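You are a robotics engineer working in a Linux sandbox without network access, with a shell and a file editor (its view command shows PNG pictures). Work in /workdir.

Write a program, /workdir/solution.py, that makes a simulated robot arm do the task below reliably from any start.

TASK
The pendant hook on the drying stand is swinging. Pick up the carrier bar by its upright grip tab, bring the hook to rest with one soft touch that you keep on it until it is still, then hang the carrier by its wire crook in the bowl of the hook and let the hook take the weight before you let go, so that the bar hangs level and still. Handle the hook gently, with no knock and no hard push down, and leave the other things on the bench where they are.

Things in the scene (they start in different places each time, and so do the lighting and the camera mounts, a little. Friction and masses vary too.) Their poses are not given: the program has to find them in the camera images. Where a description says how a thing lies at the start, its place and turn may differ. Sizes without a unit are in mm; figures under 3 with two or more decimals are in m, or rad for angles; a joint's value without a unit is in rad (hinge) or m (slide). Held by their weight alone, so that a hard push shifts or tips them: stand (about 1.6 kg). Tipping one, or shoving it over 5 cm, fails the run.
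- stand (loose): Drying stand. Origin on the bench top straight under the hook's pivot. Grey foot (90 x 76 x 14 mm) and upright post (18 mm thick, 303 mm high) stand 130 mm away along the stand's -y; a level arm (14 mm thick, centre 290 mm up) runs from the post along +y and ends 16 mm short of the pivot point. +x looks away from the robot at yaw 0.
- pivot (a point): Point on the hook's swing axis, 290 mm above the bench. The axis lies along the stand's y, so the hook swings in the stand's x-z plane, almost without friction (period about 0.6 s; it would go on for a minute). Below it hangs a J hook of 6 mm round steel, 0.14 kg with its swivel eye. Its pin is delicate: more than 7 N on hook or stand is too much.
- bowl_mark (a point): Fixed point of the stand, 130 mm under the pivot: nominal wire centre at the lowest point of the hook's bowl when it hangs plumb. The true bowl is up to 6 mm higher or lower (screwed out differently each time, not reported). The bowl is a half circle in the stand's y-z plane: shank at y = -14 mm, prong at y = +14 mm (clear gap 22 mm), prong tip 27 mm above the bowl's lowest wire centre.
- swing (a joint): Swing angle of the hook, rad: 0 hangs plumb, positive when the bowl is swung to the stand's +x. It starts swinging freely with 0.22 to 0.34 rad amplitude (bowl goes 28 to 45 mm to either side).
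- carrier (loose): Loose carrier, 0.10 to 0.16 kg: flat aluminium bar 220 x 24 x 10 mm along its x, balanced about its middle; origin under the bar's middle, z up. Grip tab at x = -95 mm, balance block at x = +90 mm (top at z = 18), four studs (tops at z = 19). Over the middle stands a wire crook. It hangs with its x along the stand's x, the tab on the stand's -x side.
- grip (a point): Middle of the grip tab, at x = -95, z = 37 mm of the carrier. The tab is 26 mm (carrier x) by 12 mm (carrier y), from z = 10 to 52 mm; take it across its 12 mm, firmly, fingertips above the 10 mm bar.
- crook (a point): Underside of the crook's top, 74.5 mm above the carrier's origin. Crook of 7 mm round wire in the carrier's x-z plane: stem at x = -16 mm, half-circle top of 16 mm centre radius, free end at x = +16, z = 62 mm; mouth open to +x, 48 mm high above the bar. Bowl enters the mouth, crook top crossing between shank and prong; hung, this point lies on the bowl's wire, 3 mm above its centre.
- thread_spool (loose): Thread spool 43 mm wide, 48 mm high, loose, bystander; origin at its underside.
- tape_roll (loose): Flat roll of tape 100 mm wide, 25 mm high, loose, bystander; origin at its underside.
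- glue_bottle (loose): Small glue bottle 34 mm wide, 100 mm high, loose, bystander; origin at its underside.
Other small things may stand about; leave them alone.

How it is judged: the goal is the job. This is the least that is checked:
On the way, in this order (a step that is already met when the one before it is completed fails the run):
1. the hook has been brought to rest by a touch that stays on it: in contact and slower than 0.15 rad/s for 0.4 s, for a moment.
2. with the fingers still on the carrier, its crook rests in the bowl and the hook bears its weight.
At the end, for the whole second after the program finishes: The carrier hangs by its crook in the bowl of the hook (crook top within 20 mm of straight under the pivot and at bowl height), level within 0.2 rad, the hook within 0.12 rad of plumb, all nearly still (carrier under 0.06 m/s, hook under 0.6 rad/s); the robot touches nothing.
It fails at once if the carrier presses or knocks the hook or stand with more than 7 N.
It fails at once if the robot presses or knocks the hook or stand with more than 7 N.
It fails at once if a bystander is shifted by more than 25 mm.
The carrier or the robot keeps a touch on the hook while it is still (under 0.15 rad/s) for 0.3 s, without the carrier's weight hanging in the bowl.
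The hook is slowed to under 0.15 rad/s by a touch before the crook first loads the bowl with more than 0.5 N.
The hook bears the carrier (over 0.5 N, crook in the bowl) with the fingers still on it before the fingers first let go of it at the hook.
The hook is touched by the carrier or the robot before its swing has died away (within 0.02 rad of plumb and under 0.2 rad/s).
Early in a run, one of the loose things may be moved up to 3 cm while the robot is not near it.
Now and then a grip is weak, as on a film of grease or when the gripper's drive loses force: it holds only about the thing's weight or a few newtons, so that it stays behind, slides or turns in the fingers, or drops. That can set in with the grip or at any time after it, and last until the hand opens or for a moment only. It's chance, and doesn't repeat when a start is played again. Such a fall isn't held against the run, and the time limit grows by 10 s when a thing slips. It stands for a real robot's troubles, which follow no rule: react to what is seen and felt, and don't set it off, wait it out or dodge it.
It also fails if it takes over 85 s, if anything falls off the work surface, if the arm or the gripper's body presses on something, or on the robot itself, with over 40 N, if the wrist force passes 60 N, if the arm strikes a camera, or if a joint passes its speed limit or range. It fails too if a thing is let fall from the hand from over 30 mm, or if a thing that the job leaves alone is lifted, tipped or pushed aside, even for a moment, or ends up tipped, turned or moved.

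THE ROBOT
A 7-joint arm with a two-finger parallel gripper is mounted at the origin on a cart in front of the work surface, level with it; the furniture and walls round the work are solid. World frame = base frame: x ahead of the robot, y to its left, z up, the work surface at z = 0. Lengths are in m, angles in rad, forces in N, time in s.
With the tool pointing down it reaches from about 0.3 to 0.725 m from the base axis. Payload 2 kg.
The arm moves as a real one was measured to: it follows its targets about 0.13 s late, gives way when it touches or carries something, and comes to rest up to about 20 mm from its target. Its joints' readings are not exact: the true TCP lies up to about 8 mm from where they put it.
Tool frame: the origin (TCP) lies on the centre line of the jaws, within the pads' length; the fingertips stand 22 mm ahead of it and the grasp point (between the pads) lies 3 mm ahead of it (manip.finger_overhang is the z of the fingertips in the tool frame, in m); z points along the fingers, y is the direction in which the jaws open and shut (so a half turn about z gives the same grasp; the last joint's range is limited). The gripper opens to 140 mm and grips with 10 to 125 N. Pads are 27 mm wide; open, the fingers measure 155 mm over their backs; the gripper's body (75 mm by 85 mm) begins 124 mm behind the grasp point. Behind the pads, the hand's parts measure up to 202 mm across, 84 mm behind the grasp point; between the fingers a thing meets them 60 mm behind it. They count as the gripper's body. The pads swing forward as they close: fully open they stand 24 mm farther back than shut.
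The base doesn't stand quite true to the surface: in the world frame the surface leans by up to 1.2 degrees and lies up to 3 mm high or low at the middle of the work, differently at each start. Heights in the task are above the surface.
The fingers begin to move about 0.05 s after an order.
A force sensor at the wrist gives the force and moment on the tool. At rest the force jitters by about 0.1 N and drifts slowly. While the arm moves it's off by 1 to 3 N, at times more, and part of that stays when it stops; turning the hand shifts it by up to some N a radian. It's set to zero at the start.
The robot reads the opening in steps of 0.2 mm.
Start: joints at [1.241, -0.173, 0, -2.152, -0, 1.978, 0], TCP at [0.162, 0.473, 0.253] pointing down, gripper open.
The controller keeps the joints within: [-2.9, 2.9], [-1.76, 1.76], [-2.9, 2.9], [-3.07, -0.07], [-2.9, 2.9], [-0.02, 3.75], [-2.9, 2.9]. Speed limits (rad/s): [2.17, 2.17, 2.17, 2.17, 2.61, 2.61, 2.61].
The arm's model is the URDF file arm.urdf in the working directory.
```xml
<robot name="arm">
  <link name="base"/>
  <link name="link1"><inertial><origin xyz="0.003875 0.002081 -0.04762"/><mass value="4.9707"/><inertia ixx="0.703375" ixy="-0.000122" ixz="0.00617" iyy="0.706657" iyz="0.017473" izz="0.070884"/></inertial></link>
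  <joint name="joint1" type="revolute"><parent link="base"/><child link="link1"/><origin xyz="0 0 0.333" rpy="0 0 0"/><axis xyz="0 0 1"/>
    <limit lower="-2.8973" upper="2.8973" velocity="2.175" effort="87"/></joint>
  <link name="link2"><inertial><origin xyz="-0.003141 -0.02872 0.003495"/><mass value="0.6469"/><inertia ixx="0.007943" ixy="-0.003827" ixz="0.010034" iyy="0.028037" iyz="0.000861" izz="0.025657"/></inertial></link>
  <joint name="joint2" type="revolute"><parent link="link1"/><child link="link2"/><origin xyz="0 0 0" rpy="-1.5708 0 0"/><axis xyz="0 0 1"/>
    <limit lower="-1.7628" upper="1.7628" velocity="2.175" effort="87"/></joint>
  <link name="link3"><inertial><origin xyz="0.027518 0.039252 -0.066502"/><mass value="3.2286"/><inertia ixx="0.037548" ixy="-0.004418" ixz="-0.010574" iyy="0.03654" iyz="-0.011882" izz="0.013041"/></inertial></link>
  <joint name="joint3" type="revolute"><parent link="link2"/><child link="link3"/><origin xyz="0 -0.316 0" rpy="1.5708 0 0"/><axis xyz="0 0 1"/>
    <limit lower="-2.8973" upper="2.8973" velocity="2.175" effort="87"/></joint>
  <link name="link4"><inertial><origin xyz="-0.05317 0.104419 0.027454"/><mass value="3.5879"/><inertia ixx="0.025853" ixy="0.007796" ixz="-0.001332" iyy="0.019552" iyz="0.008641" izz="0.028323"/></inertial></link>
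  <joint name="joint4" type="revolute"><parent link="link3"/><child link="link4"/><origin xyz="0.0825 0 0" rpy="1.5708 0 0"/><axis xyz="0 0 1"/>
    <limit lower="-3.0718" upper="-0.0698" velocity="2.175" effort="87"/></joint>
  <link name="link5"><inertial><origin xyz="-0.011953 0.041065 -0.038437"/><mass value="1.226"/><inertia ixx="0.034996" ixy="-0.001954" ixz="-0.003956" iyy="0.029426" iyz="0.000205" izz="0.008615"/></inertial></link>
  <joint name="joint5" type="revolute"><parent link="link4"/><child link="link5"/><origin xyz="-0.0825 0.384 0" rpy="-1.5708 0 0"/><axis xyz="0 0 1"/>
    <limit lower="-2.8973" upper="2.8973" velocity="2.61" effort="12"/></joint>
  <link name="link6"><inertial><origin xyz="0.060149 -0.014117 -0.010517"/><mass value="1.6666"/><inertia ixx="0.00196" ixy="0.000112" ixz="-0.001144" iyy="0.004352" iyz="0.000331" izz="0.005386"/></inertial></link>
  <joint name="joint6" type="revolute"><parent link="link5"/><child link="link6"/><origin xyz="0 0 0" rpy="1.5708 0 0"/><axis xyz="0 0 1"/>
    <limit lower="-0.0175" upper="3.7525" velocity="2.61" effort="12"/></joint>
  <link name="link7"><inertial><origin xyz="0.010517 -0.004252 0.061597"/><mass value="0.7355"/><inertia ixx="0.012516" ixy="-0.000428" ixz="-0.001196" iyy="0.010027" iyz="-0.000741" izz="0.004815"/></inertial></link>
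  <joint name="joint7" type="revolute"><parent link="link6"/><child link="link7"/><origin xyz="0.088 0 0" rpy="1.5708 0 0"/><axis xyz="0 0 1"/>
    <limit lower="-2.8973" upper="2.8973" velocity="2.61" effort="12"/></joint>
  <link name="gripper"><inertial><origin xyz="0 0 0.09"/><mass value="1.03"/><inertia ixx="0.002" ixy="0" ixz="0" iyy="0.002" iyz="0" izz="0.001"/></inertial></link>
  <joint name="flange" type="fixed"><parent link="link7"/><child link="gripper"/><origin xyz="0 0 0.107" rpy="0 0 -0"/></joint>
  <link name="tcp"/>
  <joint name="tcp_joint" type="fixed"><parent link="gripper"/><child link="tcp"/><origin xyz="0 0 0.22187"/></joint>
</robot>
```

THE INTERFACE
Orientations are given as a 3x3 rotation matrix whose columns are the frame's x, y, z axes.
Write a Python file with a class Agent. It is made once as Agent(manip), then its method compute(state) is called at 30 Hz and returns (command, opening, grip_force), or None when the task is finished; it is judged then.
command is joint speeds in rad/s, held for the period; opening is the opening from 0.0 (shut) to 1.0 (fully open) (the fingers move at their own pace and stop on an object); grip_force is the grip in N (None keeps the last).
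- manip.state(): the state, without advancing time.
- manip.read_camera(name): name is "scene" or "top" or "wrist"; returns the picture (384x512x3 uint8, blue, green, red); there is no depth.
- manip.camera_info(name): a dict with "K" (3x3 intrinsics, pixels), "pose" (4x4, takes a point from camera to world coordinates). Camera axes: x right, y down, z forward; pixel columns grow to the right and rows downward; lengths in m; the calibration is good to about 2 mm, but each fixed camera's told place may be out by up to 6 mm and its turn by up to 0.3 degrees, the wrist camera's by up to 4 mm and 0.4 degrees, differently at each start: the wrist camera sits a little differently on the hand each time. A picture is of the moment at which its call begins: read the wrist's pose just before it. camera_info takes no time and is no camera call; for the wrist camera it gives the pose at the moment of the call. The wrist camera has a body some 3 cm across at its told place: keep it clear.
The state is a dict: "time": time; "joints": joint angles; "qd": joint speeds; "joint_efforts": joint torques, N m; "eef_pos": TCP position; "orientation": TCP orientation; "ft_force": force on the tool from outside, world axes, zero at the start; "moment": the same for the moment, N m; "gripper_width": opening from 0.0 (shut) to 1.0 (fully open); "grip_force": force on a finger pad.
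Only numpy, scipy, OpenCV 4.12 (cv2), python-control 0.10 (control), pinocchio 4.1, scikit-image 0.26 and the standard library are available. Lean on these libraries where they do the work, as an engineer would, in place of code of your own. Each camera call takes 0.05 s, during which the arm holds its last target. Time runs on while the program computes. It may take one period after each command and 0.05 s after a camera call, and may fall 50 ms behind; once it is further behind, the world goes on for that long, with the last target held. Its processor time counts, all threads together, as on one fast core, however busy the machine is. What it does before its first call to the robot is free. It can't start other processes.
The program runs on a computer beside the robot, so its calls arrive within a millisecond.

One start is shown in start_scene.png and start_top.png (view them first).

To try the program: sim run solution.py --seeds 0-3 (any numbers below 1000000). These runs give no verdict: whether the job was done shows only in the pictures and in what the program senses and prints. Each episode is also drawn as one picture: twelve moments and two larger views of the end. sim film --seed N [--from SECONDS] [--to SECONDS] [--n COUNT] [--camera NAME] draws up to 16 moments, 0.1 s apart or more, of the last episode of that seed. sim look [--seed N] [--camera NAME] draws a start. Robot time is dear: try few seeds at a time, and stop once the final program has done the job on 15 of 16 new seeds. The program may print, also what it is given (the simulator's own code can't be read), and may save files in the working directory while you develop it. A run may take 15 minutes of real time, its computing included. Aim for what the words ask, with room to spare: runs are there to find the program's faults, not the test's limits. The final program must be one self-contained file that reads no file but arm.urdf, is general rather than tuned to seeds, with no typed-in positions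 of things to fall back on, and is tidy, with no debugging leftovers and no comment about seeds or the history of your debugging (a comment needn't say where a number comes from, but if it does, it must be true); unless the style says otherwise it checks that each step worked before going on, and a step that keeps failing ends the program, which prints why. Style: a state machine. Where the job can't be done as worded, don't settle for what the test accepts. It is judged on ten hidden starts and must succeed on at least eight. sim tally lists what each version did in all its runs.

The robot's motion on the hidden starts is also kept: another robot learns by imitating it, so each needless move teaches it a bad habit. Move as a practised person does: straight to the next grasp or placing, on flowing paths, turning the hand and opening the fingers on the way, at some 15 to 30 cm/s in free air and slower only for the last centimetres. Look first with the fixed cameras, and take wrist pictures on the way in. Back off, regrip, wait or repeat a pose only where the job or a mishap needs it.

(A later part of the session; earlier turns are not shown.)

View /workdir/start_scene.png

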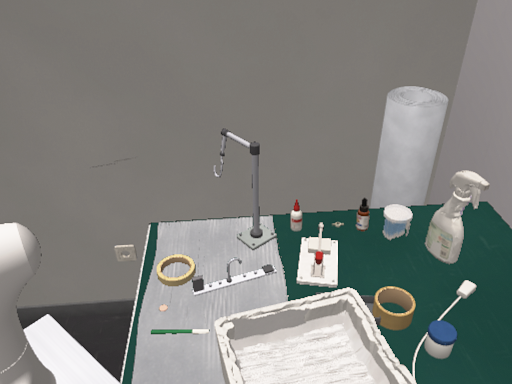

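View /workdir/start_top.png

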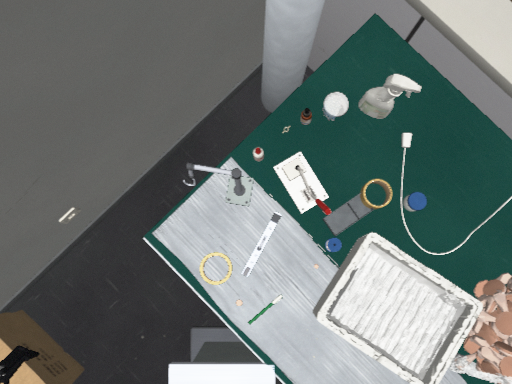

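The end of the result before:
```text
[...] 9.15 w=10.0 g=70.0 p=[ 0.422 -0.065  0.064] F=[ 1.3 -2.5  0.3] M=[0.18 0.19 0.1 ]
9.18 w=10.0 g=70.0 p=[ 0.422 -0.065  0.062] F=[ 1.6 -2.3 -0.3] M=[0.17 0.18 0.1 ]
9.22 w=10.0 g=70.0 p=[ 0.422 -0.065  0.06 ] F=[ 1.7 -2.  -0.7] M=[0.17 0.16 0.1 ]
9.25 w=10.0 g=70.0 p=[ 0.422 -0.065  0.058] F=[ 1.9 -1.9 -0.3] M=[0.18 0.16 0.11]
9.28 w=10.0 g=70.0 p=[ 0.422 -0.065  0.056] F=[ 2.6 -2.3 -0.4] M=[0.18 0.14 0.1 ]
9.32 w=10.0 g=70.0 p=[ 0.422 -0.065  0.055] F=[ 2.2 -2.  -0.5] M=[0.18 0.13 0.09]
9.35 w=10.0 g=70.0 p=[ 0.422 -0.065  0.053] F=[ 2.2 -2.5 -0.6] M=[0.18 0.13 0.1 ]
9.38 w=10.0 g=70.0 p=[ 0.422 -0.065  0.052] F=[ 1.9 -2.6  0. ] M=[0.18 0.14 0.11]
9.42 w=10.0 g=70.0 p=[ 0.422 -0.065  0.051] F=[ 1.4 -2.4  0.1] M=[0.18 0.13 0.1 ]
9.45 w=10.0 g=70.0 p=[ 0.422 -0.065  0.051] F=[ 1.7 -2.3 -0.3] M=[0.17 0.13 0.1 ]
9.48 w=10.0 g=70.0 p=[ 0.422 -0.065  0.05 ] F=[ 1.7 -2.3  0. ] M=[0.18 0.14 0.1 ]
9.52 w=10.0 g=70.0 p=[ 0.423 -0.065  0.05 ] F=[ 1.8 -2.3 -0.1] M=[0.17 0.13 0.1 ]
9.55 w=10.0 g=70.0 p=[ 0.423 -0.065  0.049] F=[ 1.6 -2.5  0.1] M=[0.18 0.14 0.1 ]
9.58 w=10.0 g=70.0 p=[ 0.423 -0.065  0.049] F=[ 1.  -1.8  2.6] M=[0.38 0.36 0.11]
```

```bash
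cd /workdir && sed -n 308,328p src/f_agent.py; cat dev/ed.py; cat src/c_vision.py
```

```text

    def regrip_places(self, held):
        """Bare places on the bench at which the hand can set the carrier down and take it upright, best first."""
        steps = np.arange(-0.25, 0.251, 0.01)
        x, y, turn = (v.ravel() for v in np.meshgrid(steps, steps, np.linspace(-0.75, 0.75, 11)))
        moves = np.tile(np.eye(4), (len(x), 1, 1))
        moves[:, :3, :3], moves[:, :3, 3] = Rotation.from_rotvec(np.outer(turn, EZ)).as_matrix(), TAB + np.c_[x, y, 0 * x]
        places = self.carrier @ moves @ pose(-TAB)
        outline = np.array([(x, 0, 0) for x in range(-100, 101, 20)] + [(-95, -24, 0), (-95, 24, 0)]) * MM
        points = outline @ places[:, :3, :3].transpose(0, 2, 1) + places[:, None, :3, 3]
        room = bare_bench(self.overviews, self.carrier)(points.reshape(-1, 3)).reshape(len(x), -1).min(1)
        bare = room > 17 * MM
        if not bare.any():
            return []
        gap = np.minimum(self.planner().clearance(places[bare] @ grasp_on(np.eye(4), 0)) - 24 * MM,
                         self.planner(held).clearance(places[bare] @ inv(held)) - 14 * MM)
        cost = (np.linalg.norm([x, y, 0.15 * turn], axis=0)[bare] - 4 * np.minimum(room[bare], 30 * MM)
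                - 4 * np.minimum(gap, 15 * MM))
        return [places[bare][i] for i in np.argsort(cost) if gap[i] > 0][:60:10]

    # ------------------------------------------------------------ states
def edit(f,*pairs):
    s=open(f).read()
    for a,b in pairs:
        assert s.count(a)==1,(f,a,s.count(a))
        s=s.replace(a,b)
    open(f,'w').write(s)
def between(f,a,b,new):
    s=open(f).read();i=s.index(a);j=s.index(b,i) if b else len(s);open(f,'w').write(s[:i]+new+s[j:])

# ---------------------------------------------------------------- vision

DARK, GREY, BRIGHT = -1, 0, 1
Edges = namedtuple("Edges", "point tangent inward sign")


class View:
    """One picture with its camera, its time, the hand's pose then and the capsules that may hide things."""

    def __init__(self, image, K, T, time, hand, blockers):
        self.image, self.grey = image, cv2.cvtColor(image, cv2.COLOR_BGR2GRAY).astype(np.float32)
        self.K, self.T, self.time, self.hand, self.blockers = K, T, time, hand, blockers

    def behind(self, more):
        """The same view with more capsules in the way."""
        view = copy(self)
        view.blockers = join(self.blockers, more)
        return view

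    def from_hand(self):
        """The same view in the hand's frame, where a held thing stands still."""
        view, back = copy(self), inv(self.hand)
        view.T = back @ self.T
        view.blockers = apply(back, self.blockers[0]), apply(back, self.blockers[1]), self.blockers[2]
        return view

    def project(self, points):
        c = (points - self.T[:3, 3]) @ self.T[:3, :3]
        return c[..., :2] / np.maximum(c[..., 2:], 0.02) * self.K[0, 0] + self.K[:2, 2]

    def sample(self, pixels):
        pixels = pixels.astype(np.float32)
        return cv2.remap(self.grey, pixels, None, cv2.INTER_LINEAR, borderMode=cv2.BORDER_REPLICATE)

    def sees(self, points):
        """Which points are in the picture and not behind one of the blocking capsules."""
        pixels = self.project(points)
        seen = ((pixels > 3) & (pixels < np.array(self.grey.shape[::-1]) - 4)).all(1)
        a, b, radius = self.blockers
        eye = self.T[:3, 3]
        ray = unit(points - eye)[:, None]
        a, ab = a - eye, b - a
        a_off = a - (ray * a).sum(-1, keepdims=True) * ray
        ab_off = ab - (ray * ab).sum(-1, keepdims=True) * ray
        u = np.clip(-(a_off * ab_off).sum(-1) / ((ab_off ** 2).sum(-1) + 1e-12), 0, 1)[..., None]
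        near = np.linalg.norm(a_off + u * ab_off, axis=-1) < radius
        before = (ray * (a + u * ab)).sum(-1) < np.linalg.norm(points - eye, axis=1)[:, None] + radius / 2
        return seen & ~(near & before).any(1)


class Shape:
    """Boxes (centre, half size, shade) and rods (end, end, radius, shade, number of rims), given in mm.

    Edges under `lowest` are left out: where a thing stands on the bench they do not show.
    """

    def __init__(self, boxes, rods, spacing=5 * MM, lowest=-np.inf):
        self.centre, self.half = (np.array([b[i] for b in boxes], float).reshape(-1, 3) * MM for i in (0, 1))
        self.a, self.b, self.radius = (np.array([r[i] for r in rods], float) * MM for i in (0, 1, 2))
        corners, sides = [], []
        for centre, half, (_, _, shade) in zip(self.centre, self.half, boxes):
            for k in range(3):
                i, j = (k + 1) % 3, (k + 2) % 3
                for n1 in np.eye(3)[[i, i]] * [[1], [-1]]:
                    for n2 in np.eye(3)[[j, j]] * [[1], [-1]]:
                        for u in self._stations(2 * half[k], spacing):
                            point = centre + half * (n1 + n2 + (2 * u - 1) * np.eye(3)[k])
                            corners.append(np.r_[point, n1, n2, 2 * half[j], 2 * half[i], shade])
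        for a, b, radius, (_, _, _, shade, rims) in zip(self.a, self.b, self.radius, rods):
            length, axis = np.linalg.norm(b - a), unit(b - a)
            sides += [np.r_[a + u * (b - a), axis, radius, shade] for u in self._stations(length, spacing)]
            if rims:
                side = unit(np.cross(axis, EX))
                for angle in 2 * np.pi * self._stations(2 * np.pi * radius, 0.7 * spacing):
                    out = np.cos(angle) * side + np.sin(angle) * np.cross(axis, side)
                    for end, cap in ((a, -axis), (b, axis))[:rims]:
                        corners.append(np.r_[end + radius * out, cap, out, 2 * radius, length, shade])
        self.corners, self.sides = np.array([c for c in corners if c[2] > lowest]), np.array(sides)

    @staticmethod
    def _stations(length, spacing):
        n = max(1, round(length / spacing))
        return (np.arange(n) + 0.5) / n

    def edges(self, eye, focal):
        """The edge points seen from `eye`. Sign +1: the inward side is the brighter; 0: not known."""
        c = self.corners
        point, n1, n2, shade = c[:, :3], c[:, 3:6], c[:, 6:9], c[:, 11]
        to_eye = unit(eye - point)
        scale = focal / np.linalg.norm(eye - point, axis=1)
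        f1, f2 = (n1 * to_eye).sum(1), (n2 * to_eye).sum(1)
        crease = (f1 > 0) & (f2 > 0)
        first = np.where(crease, n1[:, 2] >= n2[:, 2], f1 > 0)
        face, inward = np.where(first[:, None], n1, n2), -np.where(first[:, None], n2, n1)
        width = np.where(first, f1 * c[:, 9], f2 * c[:, 10]) * scale
        lit = face[:, 2] > 0.5
        sign = np.where(crease, 1, np.where(lit, shade, np.minimum(shade, 0)))
        flank = np.where(first, f2 * c[:, 10], f1 * c[:, 9]) * scale
        keep = np.where(crease, lit & ((shade != DARK) | (flank > 5)), width > 1.2 * (shade != DARK))
        flat = Edges(point[keep], np.cross(n1, n2)[keep], inward[keep], sign[keep])

        s = np.tile(self.sides, (2, 1))
        out = unit(np.cross(s[:, 3:6], eye - s[:, :3])) * np.repeat([[1], [-1]], len(self.sides), 0)
        round_ = Edges(s[:, :3] + s[:, 6:7] * out, s[:, 3:6], -out, s[:, 7])
        edges = Edges(*(np.concatenate(pair) for pair in zip(flat, round_)))
        seen = ~self._hides(edges.point, eye)
        return Edges(*(field[seen] for field in edges))

    def _hides(self, points, eye):
        ray = unit(eye - points)[:, None] + 1e-9
        start, shrink = points[:, None] + 1.5 * MM * ray, 0.3 * MM
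        mid, reach = (self.centre - start) / ray, (self.half - shrink) / abs(ray)
        hidden = ((mid + reach).min(-1) > np.maximum((mid - reach).max(-1), 0)).any(1)
        axis, length = unit(self.b - self.a), np.linalg.norm(self.b - self.a, axis=1)
        rel = start - (self.a + self.b) / 2
        rel_along, ray_along = (rel * axis).sum(-1), ray[:, 0] @ axis.T + 1e-9
        A = 1 - ray_along ** 2 + 1e-6
        B = (rel * ray).sum(-1) - rel_along * ray_along
        C = (rel * rel).sum(-1) - rel_along ** 2 - (self.radius - shrink) ** 2
        root = np.sqrt(np.maximum(B * B - A * C, 0))
        mid, reach = -rel_along / ray_along, (length / 2 - shrink) / abs(ray_along)
        enter, leave = np.maximum((-B - root) / A, mid - reach), np.minimum((-B + root) / A, mid + reach)
        return hidden | (leave > np.maximum(enter, 0)).any(1)


class Scan:
    """A shape's edges as one view shows them, and the brightness steps found a few pixels across each."""
    STEP = 0.5
    OFFSETS = np.arange(-5, 5.01, STEP)

    def __init__(self, view, shape, T):
        edges = shape.edges(apply(inv(T), view.T[:3, 3]), view.K[0, 0])
        seen = view.sees(apply(T, edges.point))
        self.point, tangent, inward, self.sign = (field[seen] for field in edges)
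        self.view, self.count = view, len(self.point)
        if self.count == 0:
            return
        self.pixel = view.project(apply(T, self.point))
        along = unit(view.project(apply(T, self.point + MM * tangent)) - self.pixel)
        self.normal = along[:, ::-1] * [1, -1]
        inward = view.project(apply(T, self.point + MM * inward)) - self.pixel
        self.normal *= np.where((self.normal * inward).sum(1) < 0, -1, 1)[:, None]
        # Edges that run the rarer way count for more: they alone fix the shape along its length.
        scatter = (self.normal.T @ self.normal + np.eye(2)) / (self.count + 2)
        self.rarity = (self.normal @ np.linalg.inv(scatter) * self.normal).sum(1) / 2

        line = self.pixel[:, None] + self.OFFSETS[:, None] * self.normal[:, None]
        profile = sum(view.sample(line + side * along[:, None]) for side in (-0.5, 0.5)) / 2
        slope = self.signed(profile[:, 2:] - profile[:, :-2])
        low, mid, high = slope[:, :-2], slope[:, 1:-1], slope[:, 2:]
        self.where = self.OFFSETS[2:-2] + self.STEP * (high - low) / np.maximum(4 * mid - 2 * (low + high), 1e-6)
        self.strength = ((mid > 0) & (mid >= low) & (mid > high)) * mid ** 2 / (mid ** 2 + 10.0 ** 2)

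    def signed(self, slope):
        return np.where(self.sign[:, None] == 0, abs(slope), slope * self.sign[:, None].astype(np.float32))

    def shift(self, T):
        """How far each edge point moves across its edge when the shape is put at T."""
        return ((self.view.project(apply(T, self.point)) - self.pixel) * self.normal).sum(1)

    def best_slide(self, reach):
        """Per-point shifts for the slide and zoom in the picture that lay the edges best."""
        stride, pad = 1 + reach // 20, reach + 10
        corner = self.pixel.min(0).astype(int) - pad
        size = self.pixel.max(0).astype(int) + pad + 1 - corner
        patch = cv2.getRectSubPix(self.view.grey, tuple(size.tolist()), tuple((corner + (size - 1) / 2).tolist()))
        gy, gx = np.gradient(cv2.GaussianBlur(patch, (0, 0), 0.6 * stride))
        scale = np.hypot(gx, gy) + 5 / stride
        gx, gy, normal = (gx / scale).ravel(), (gy / scale).ravel(), self.normal.astype(np.float32)

        def support(pixels, slides):
            index = (np.rint(pixels - corner).astype(int) @ [1, size[0]])[:, None] + slides @ [1, size[0]]
            return self.rarity @ np.maximum(self.signed(gx[index] * normal[:, :1] + gy[index] * normal[:, 1:]), 0)

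        grid = np.arange(-reach, reach + 1, stride)
        slides = np.stack(np.meshgrid(grid, grid), -1).reshape(-1, 2)
        slides = slides[np.argsort(-support(self.pixel, slides))[:40]]
        growth = np.clip(min(0.003 * reach, 0.03) * (self.pixel - self.pixel.mean(0)), -8, 8)
        zooms = np.linspace(-1, 1, 7) if reach > 4 else [0]
        scores = np.array([support(self.pixel + zoom * growth, slides) for zoom in zooms])
        zoom, slide = np.unravel_index(scores.argmax(), scores.shape)
        return ((slides[slide] + zooms[zoom] * growth) * self.normal).sum(1)

    def match(self, shift, sigma):
        """The likely edge offsets near `shift`, their weights and how well each is borne out."""
        w = self.strength * np.exp(-0.5 * ((self.where - shift[:, None]) / sigma) ** 2)
        total = w.sum(1)
        return (w * self.where).sum(1) / (total + 1e-9), self.rarity * total / (total + 0.25), self.rarity * w.max(1)


def fit(shape, T, views, spread, slide=0, free_cameras=False):
    """Refine a shape's pose on its edges. Returns the pose and the share of the edges that was found.

    spread: how far the pose may be off (shift, turn). slide: pixels searched first for a gross offset.
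    With free_cameras the views' cameras are turned, in place, so that they agree on the shape.
    """
    prior = np.diag(np.r_[spread, [0.004] * (3 * len(views) * free_cameras)] ** -2.0)
    start, cameras = T, [view.T for view in views]
    x, quality = np.zeros(len(prior)), 0.0
    for sigmas in [()] * (slide > 0) + [(1.8, 1.4, 1.2, 1.0), (1.0, 0.8, 0.7, 0.7)]:
        scans, blocks = [], []
        for k, view in enumerate(views):
            scan = Scan(view, shape, T)
            if scan.count > 12:
                J = np.zeros((scan.count, len(x)))
                J[:, :6] = np.stack([scan.shift(nudge(T, 1e-5 * e)) for e in np.eye(6)], 1) / 1e-5
                if free_cameras:
                    turned = [nudge(view.T, -1e-5 * e) @ inv(view.T) @ T for e in np.eye(6)[3:]]
                    J[:, 6 + 3 * k:9 + 3 * k] = np.stack([scan.shift(each) for each in turned], 1) / 1e-5
                scans.append(scan)
                blocks.append(J)
        if not scans:
            return start, 0.0
        J, step = np.vstack(blocks), np.zeros(len(x))

        def solve(wanted, weight):
            return np.linalg.solve(J.T @ (weight[:, None] * J) + prior, J.T @ (weight * wanted) - prior @ x)

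        if not sigmas:
            step = solve(np.concatenate([scan.best_slide(slide) for scan in scans]), np.ones(len(J)))
        for sigma in sigmas:
            found = [scan.match(block @ step, sigma) for scan, block in zip(scans, blocks)]
            wanted, weight, support = (np.concatenate(field) for field in zip(*found))
            step, quality = solve(wanted, weight), support.mean()
        x = x + step
        T = nudge(start, x[:6])
        if free_cameras:
            for k, view in enumerate(views):
                view.T = nudge(cameras[k], np.r_[0, 0, 0, x[6 + 3 * k:9 + 3 * k]])
    return T, quality


def line_marks(start, end, z, count, towards_bright):
    """Marks for search() along a level edge."""
    return [(x, y, z, towards_bright) for x, y in np.linspace(start, end, count)]


def spot_marks(x, y, z, radius, count):
    """Marks for search() round a dark spot."""
    return [(x + radius * np.cos(a), y + radius * np.sin(a), z, a) for a in np.arange(count) * 2 * np.pi / count]


def search(marks, views, low, high, yaws, count, floor=0.0):
    """Likely poses of a thing on the bench, between the corners `low` and `high`.

    marks: (x, y, z, direction in which it gets brighter). Each picture is flattened onto the marks'
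    heights, and the brightness slopes under the marks are summed for every place and yaw.
    """
    cell, pad, bins = 4 * MM, 45, 16
    xs, ys = (np.arange(-pad, round((h - l) / cell) + pad) * cell + l for l, h in zip(low, high))
    grid = np.stack(np.meshgrid(xs, ys, 0.0, indexing="ij"), -1)[:, :, 0]
    nx, ny = len(xs) - 2 * pad, len(ys) - 2 * pad
    x, y, heights, direction = np.array(marks).T
    score = np.zeros((len(yaws), nx, ny), np.float32)
    for view in views:
        slopes = {}
        for z in set(heights):
            flat = cv2.GaussianBlur(view.sample(view.project(grid + (floor + z * MM) * EZ)), (0, 0), 0.7)
            gx, gy = np.gradient(flat)
            size = np.hypot(gx, gy) + 4
            for k, a in enumerate(np.arange(bins) * 2 * np.pi / bins):
                slopes[z, k] = cv2.addWeighted(gx / size, np.cos(a), gy / size, np.sin(a), 0)
        for layer, yaw in zip(score, yaws):
            c, s = np.cos(yaw) * MM / cell, np.sin(yaw) * MM / cell
            cells = np.rint([pad + c * x - s * y, pad + s * x + c * y, (direction + yaw) * bins / (2 * np.pi)])
            total = np.zeros_like(layer)
            for z, (i, j, k) in zip(heights, cells.T.astype(int).tolist()):
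                total += slopes[z, k % bins][i:i + nx, j:j + ny]
            layer += cv2.dilate(total, np.ones((5, 5), np.uint8)) + 0.2 * total
    best, poses = score.max(0), []
    for _ in range(count):
        i, j = np.unravel_index(best.argmax(), best.shape)
        poses.append(pose((xs[i + pad], ys[j + pad], floor), yaws[score[:, i, j].argmax()]))
        best[max(i - 3, 0):i + 4, max(j - 3, 0):j + 4] = -np.inf
    return poses
```

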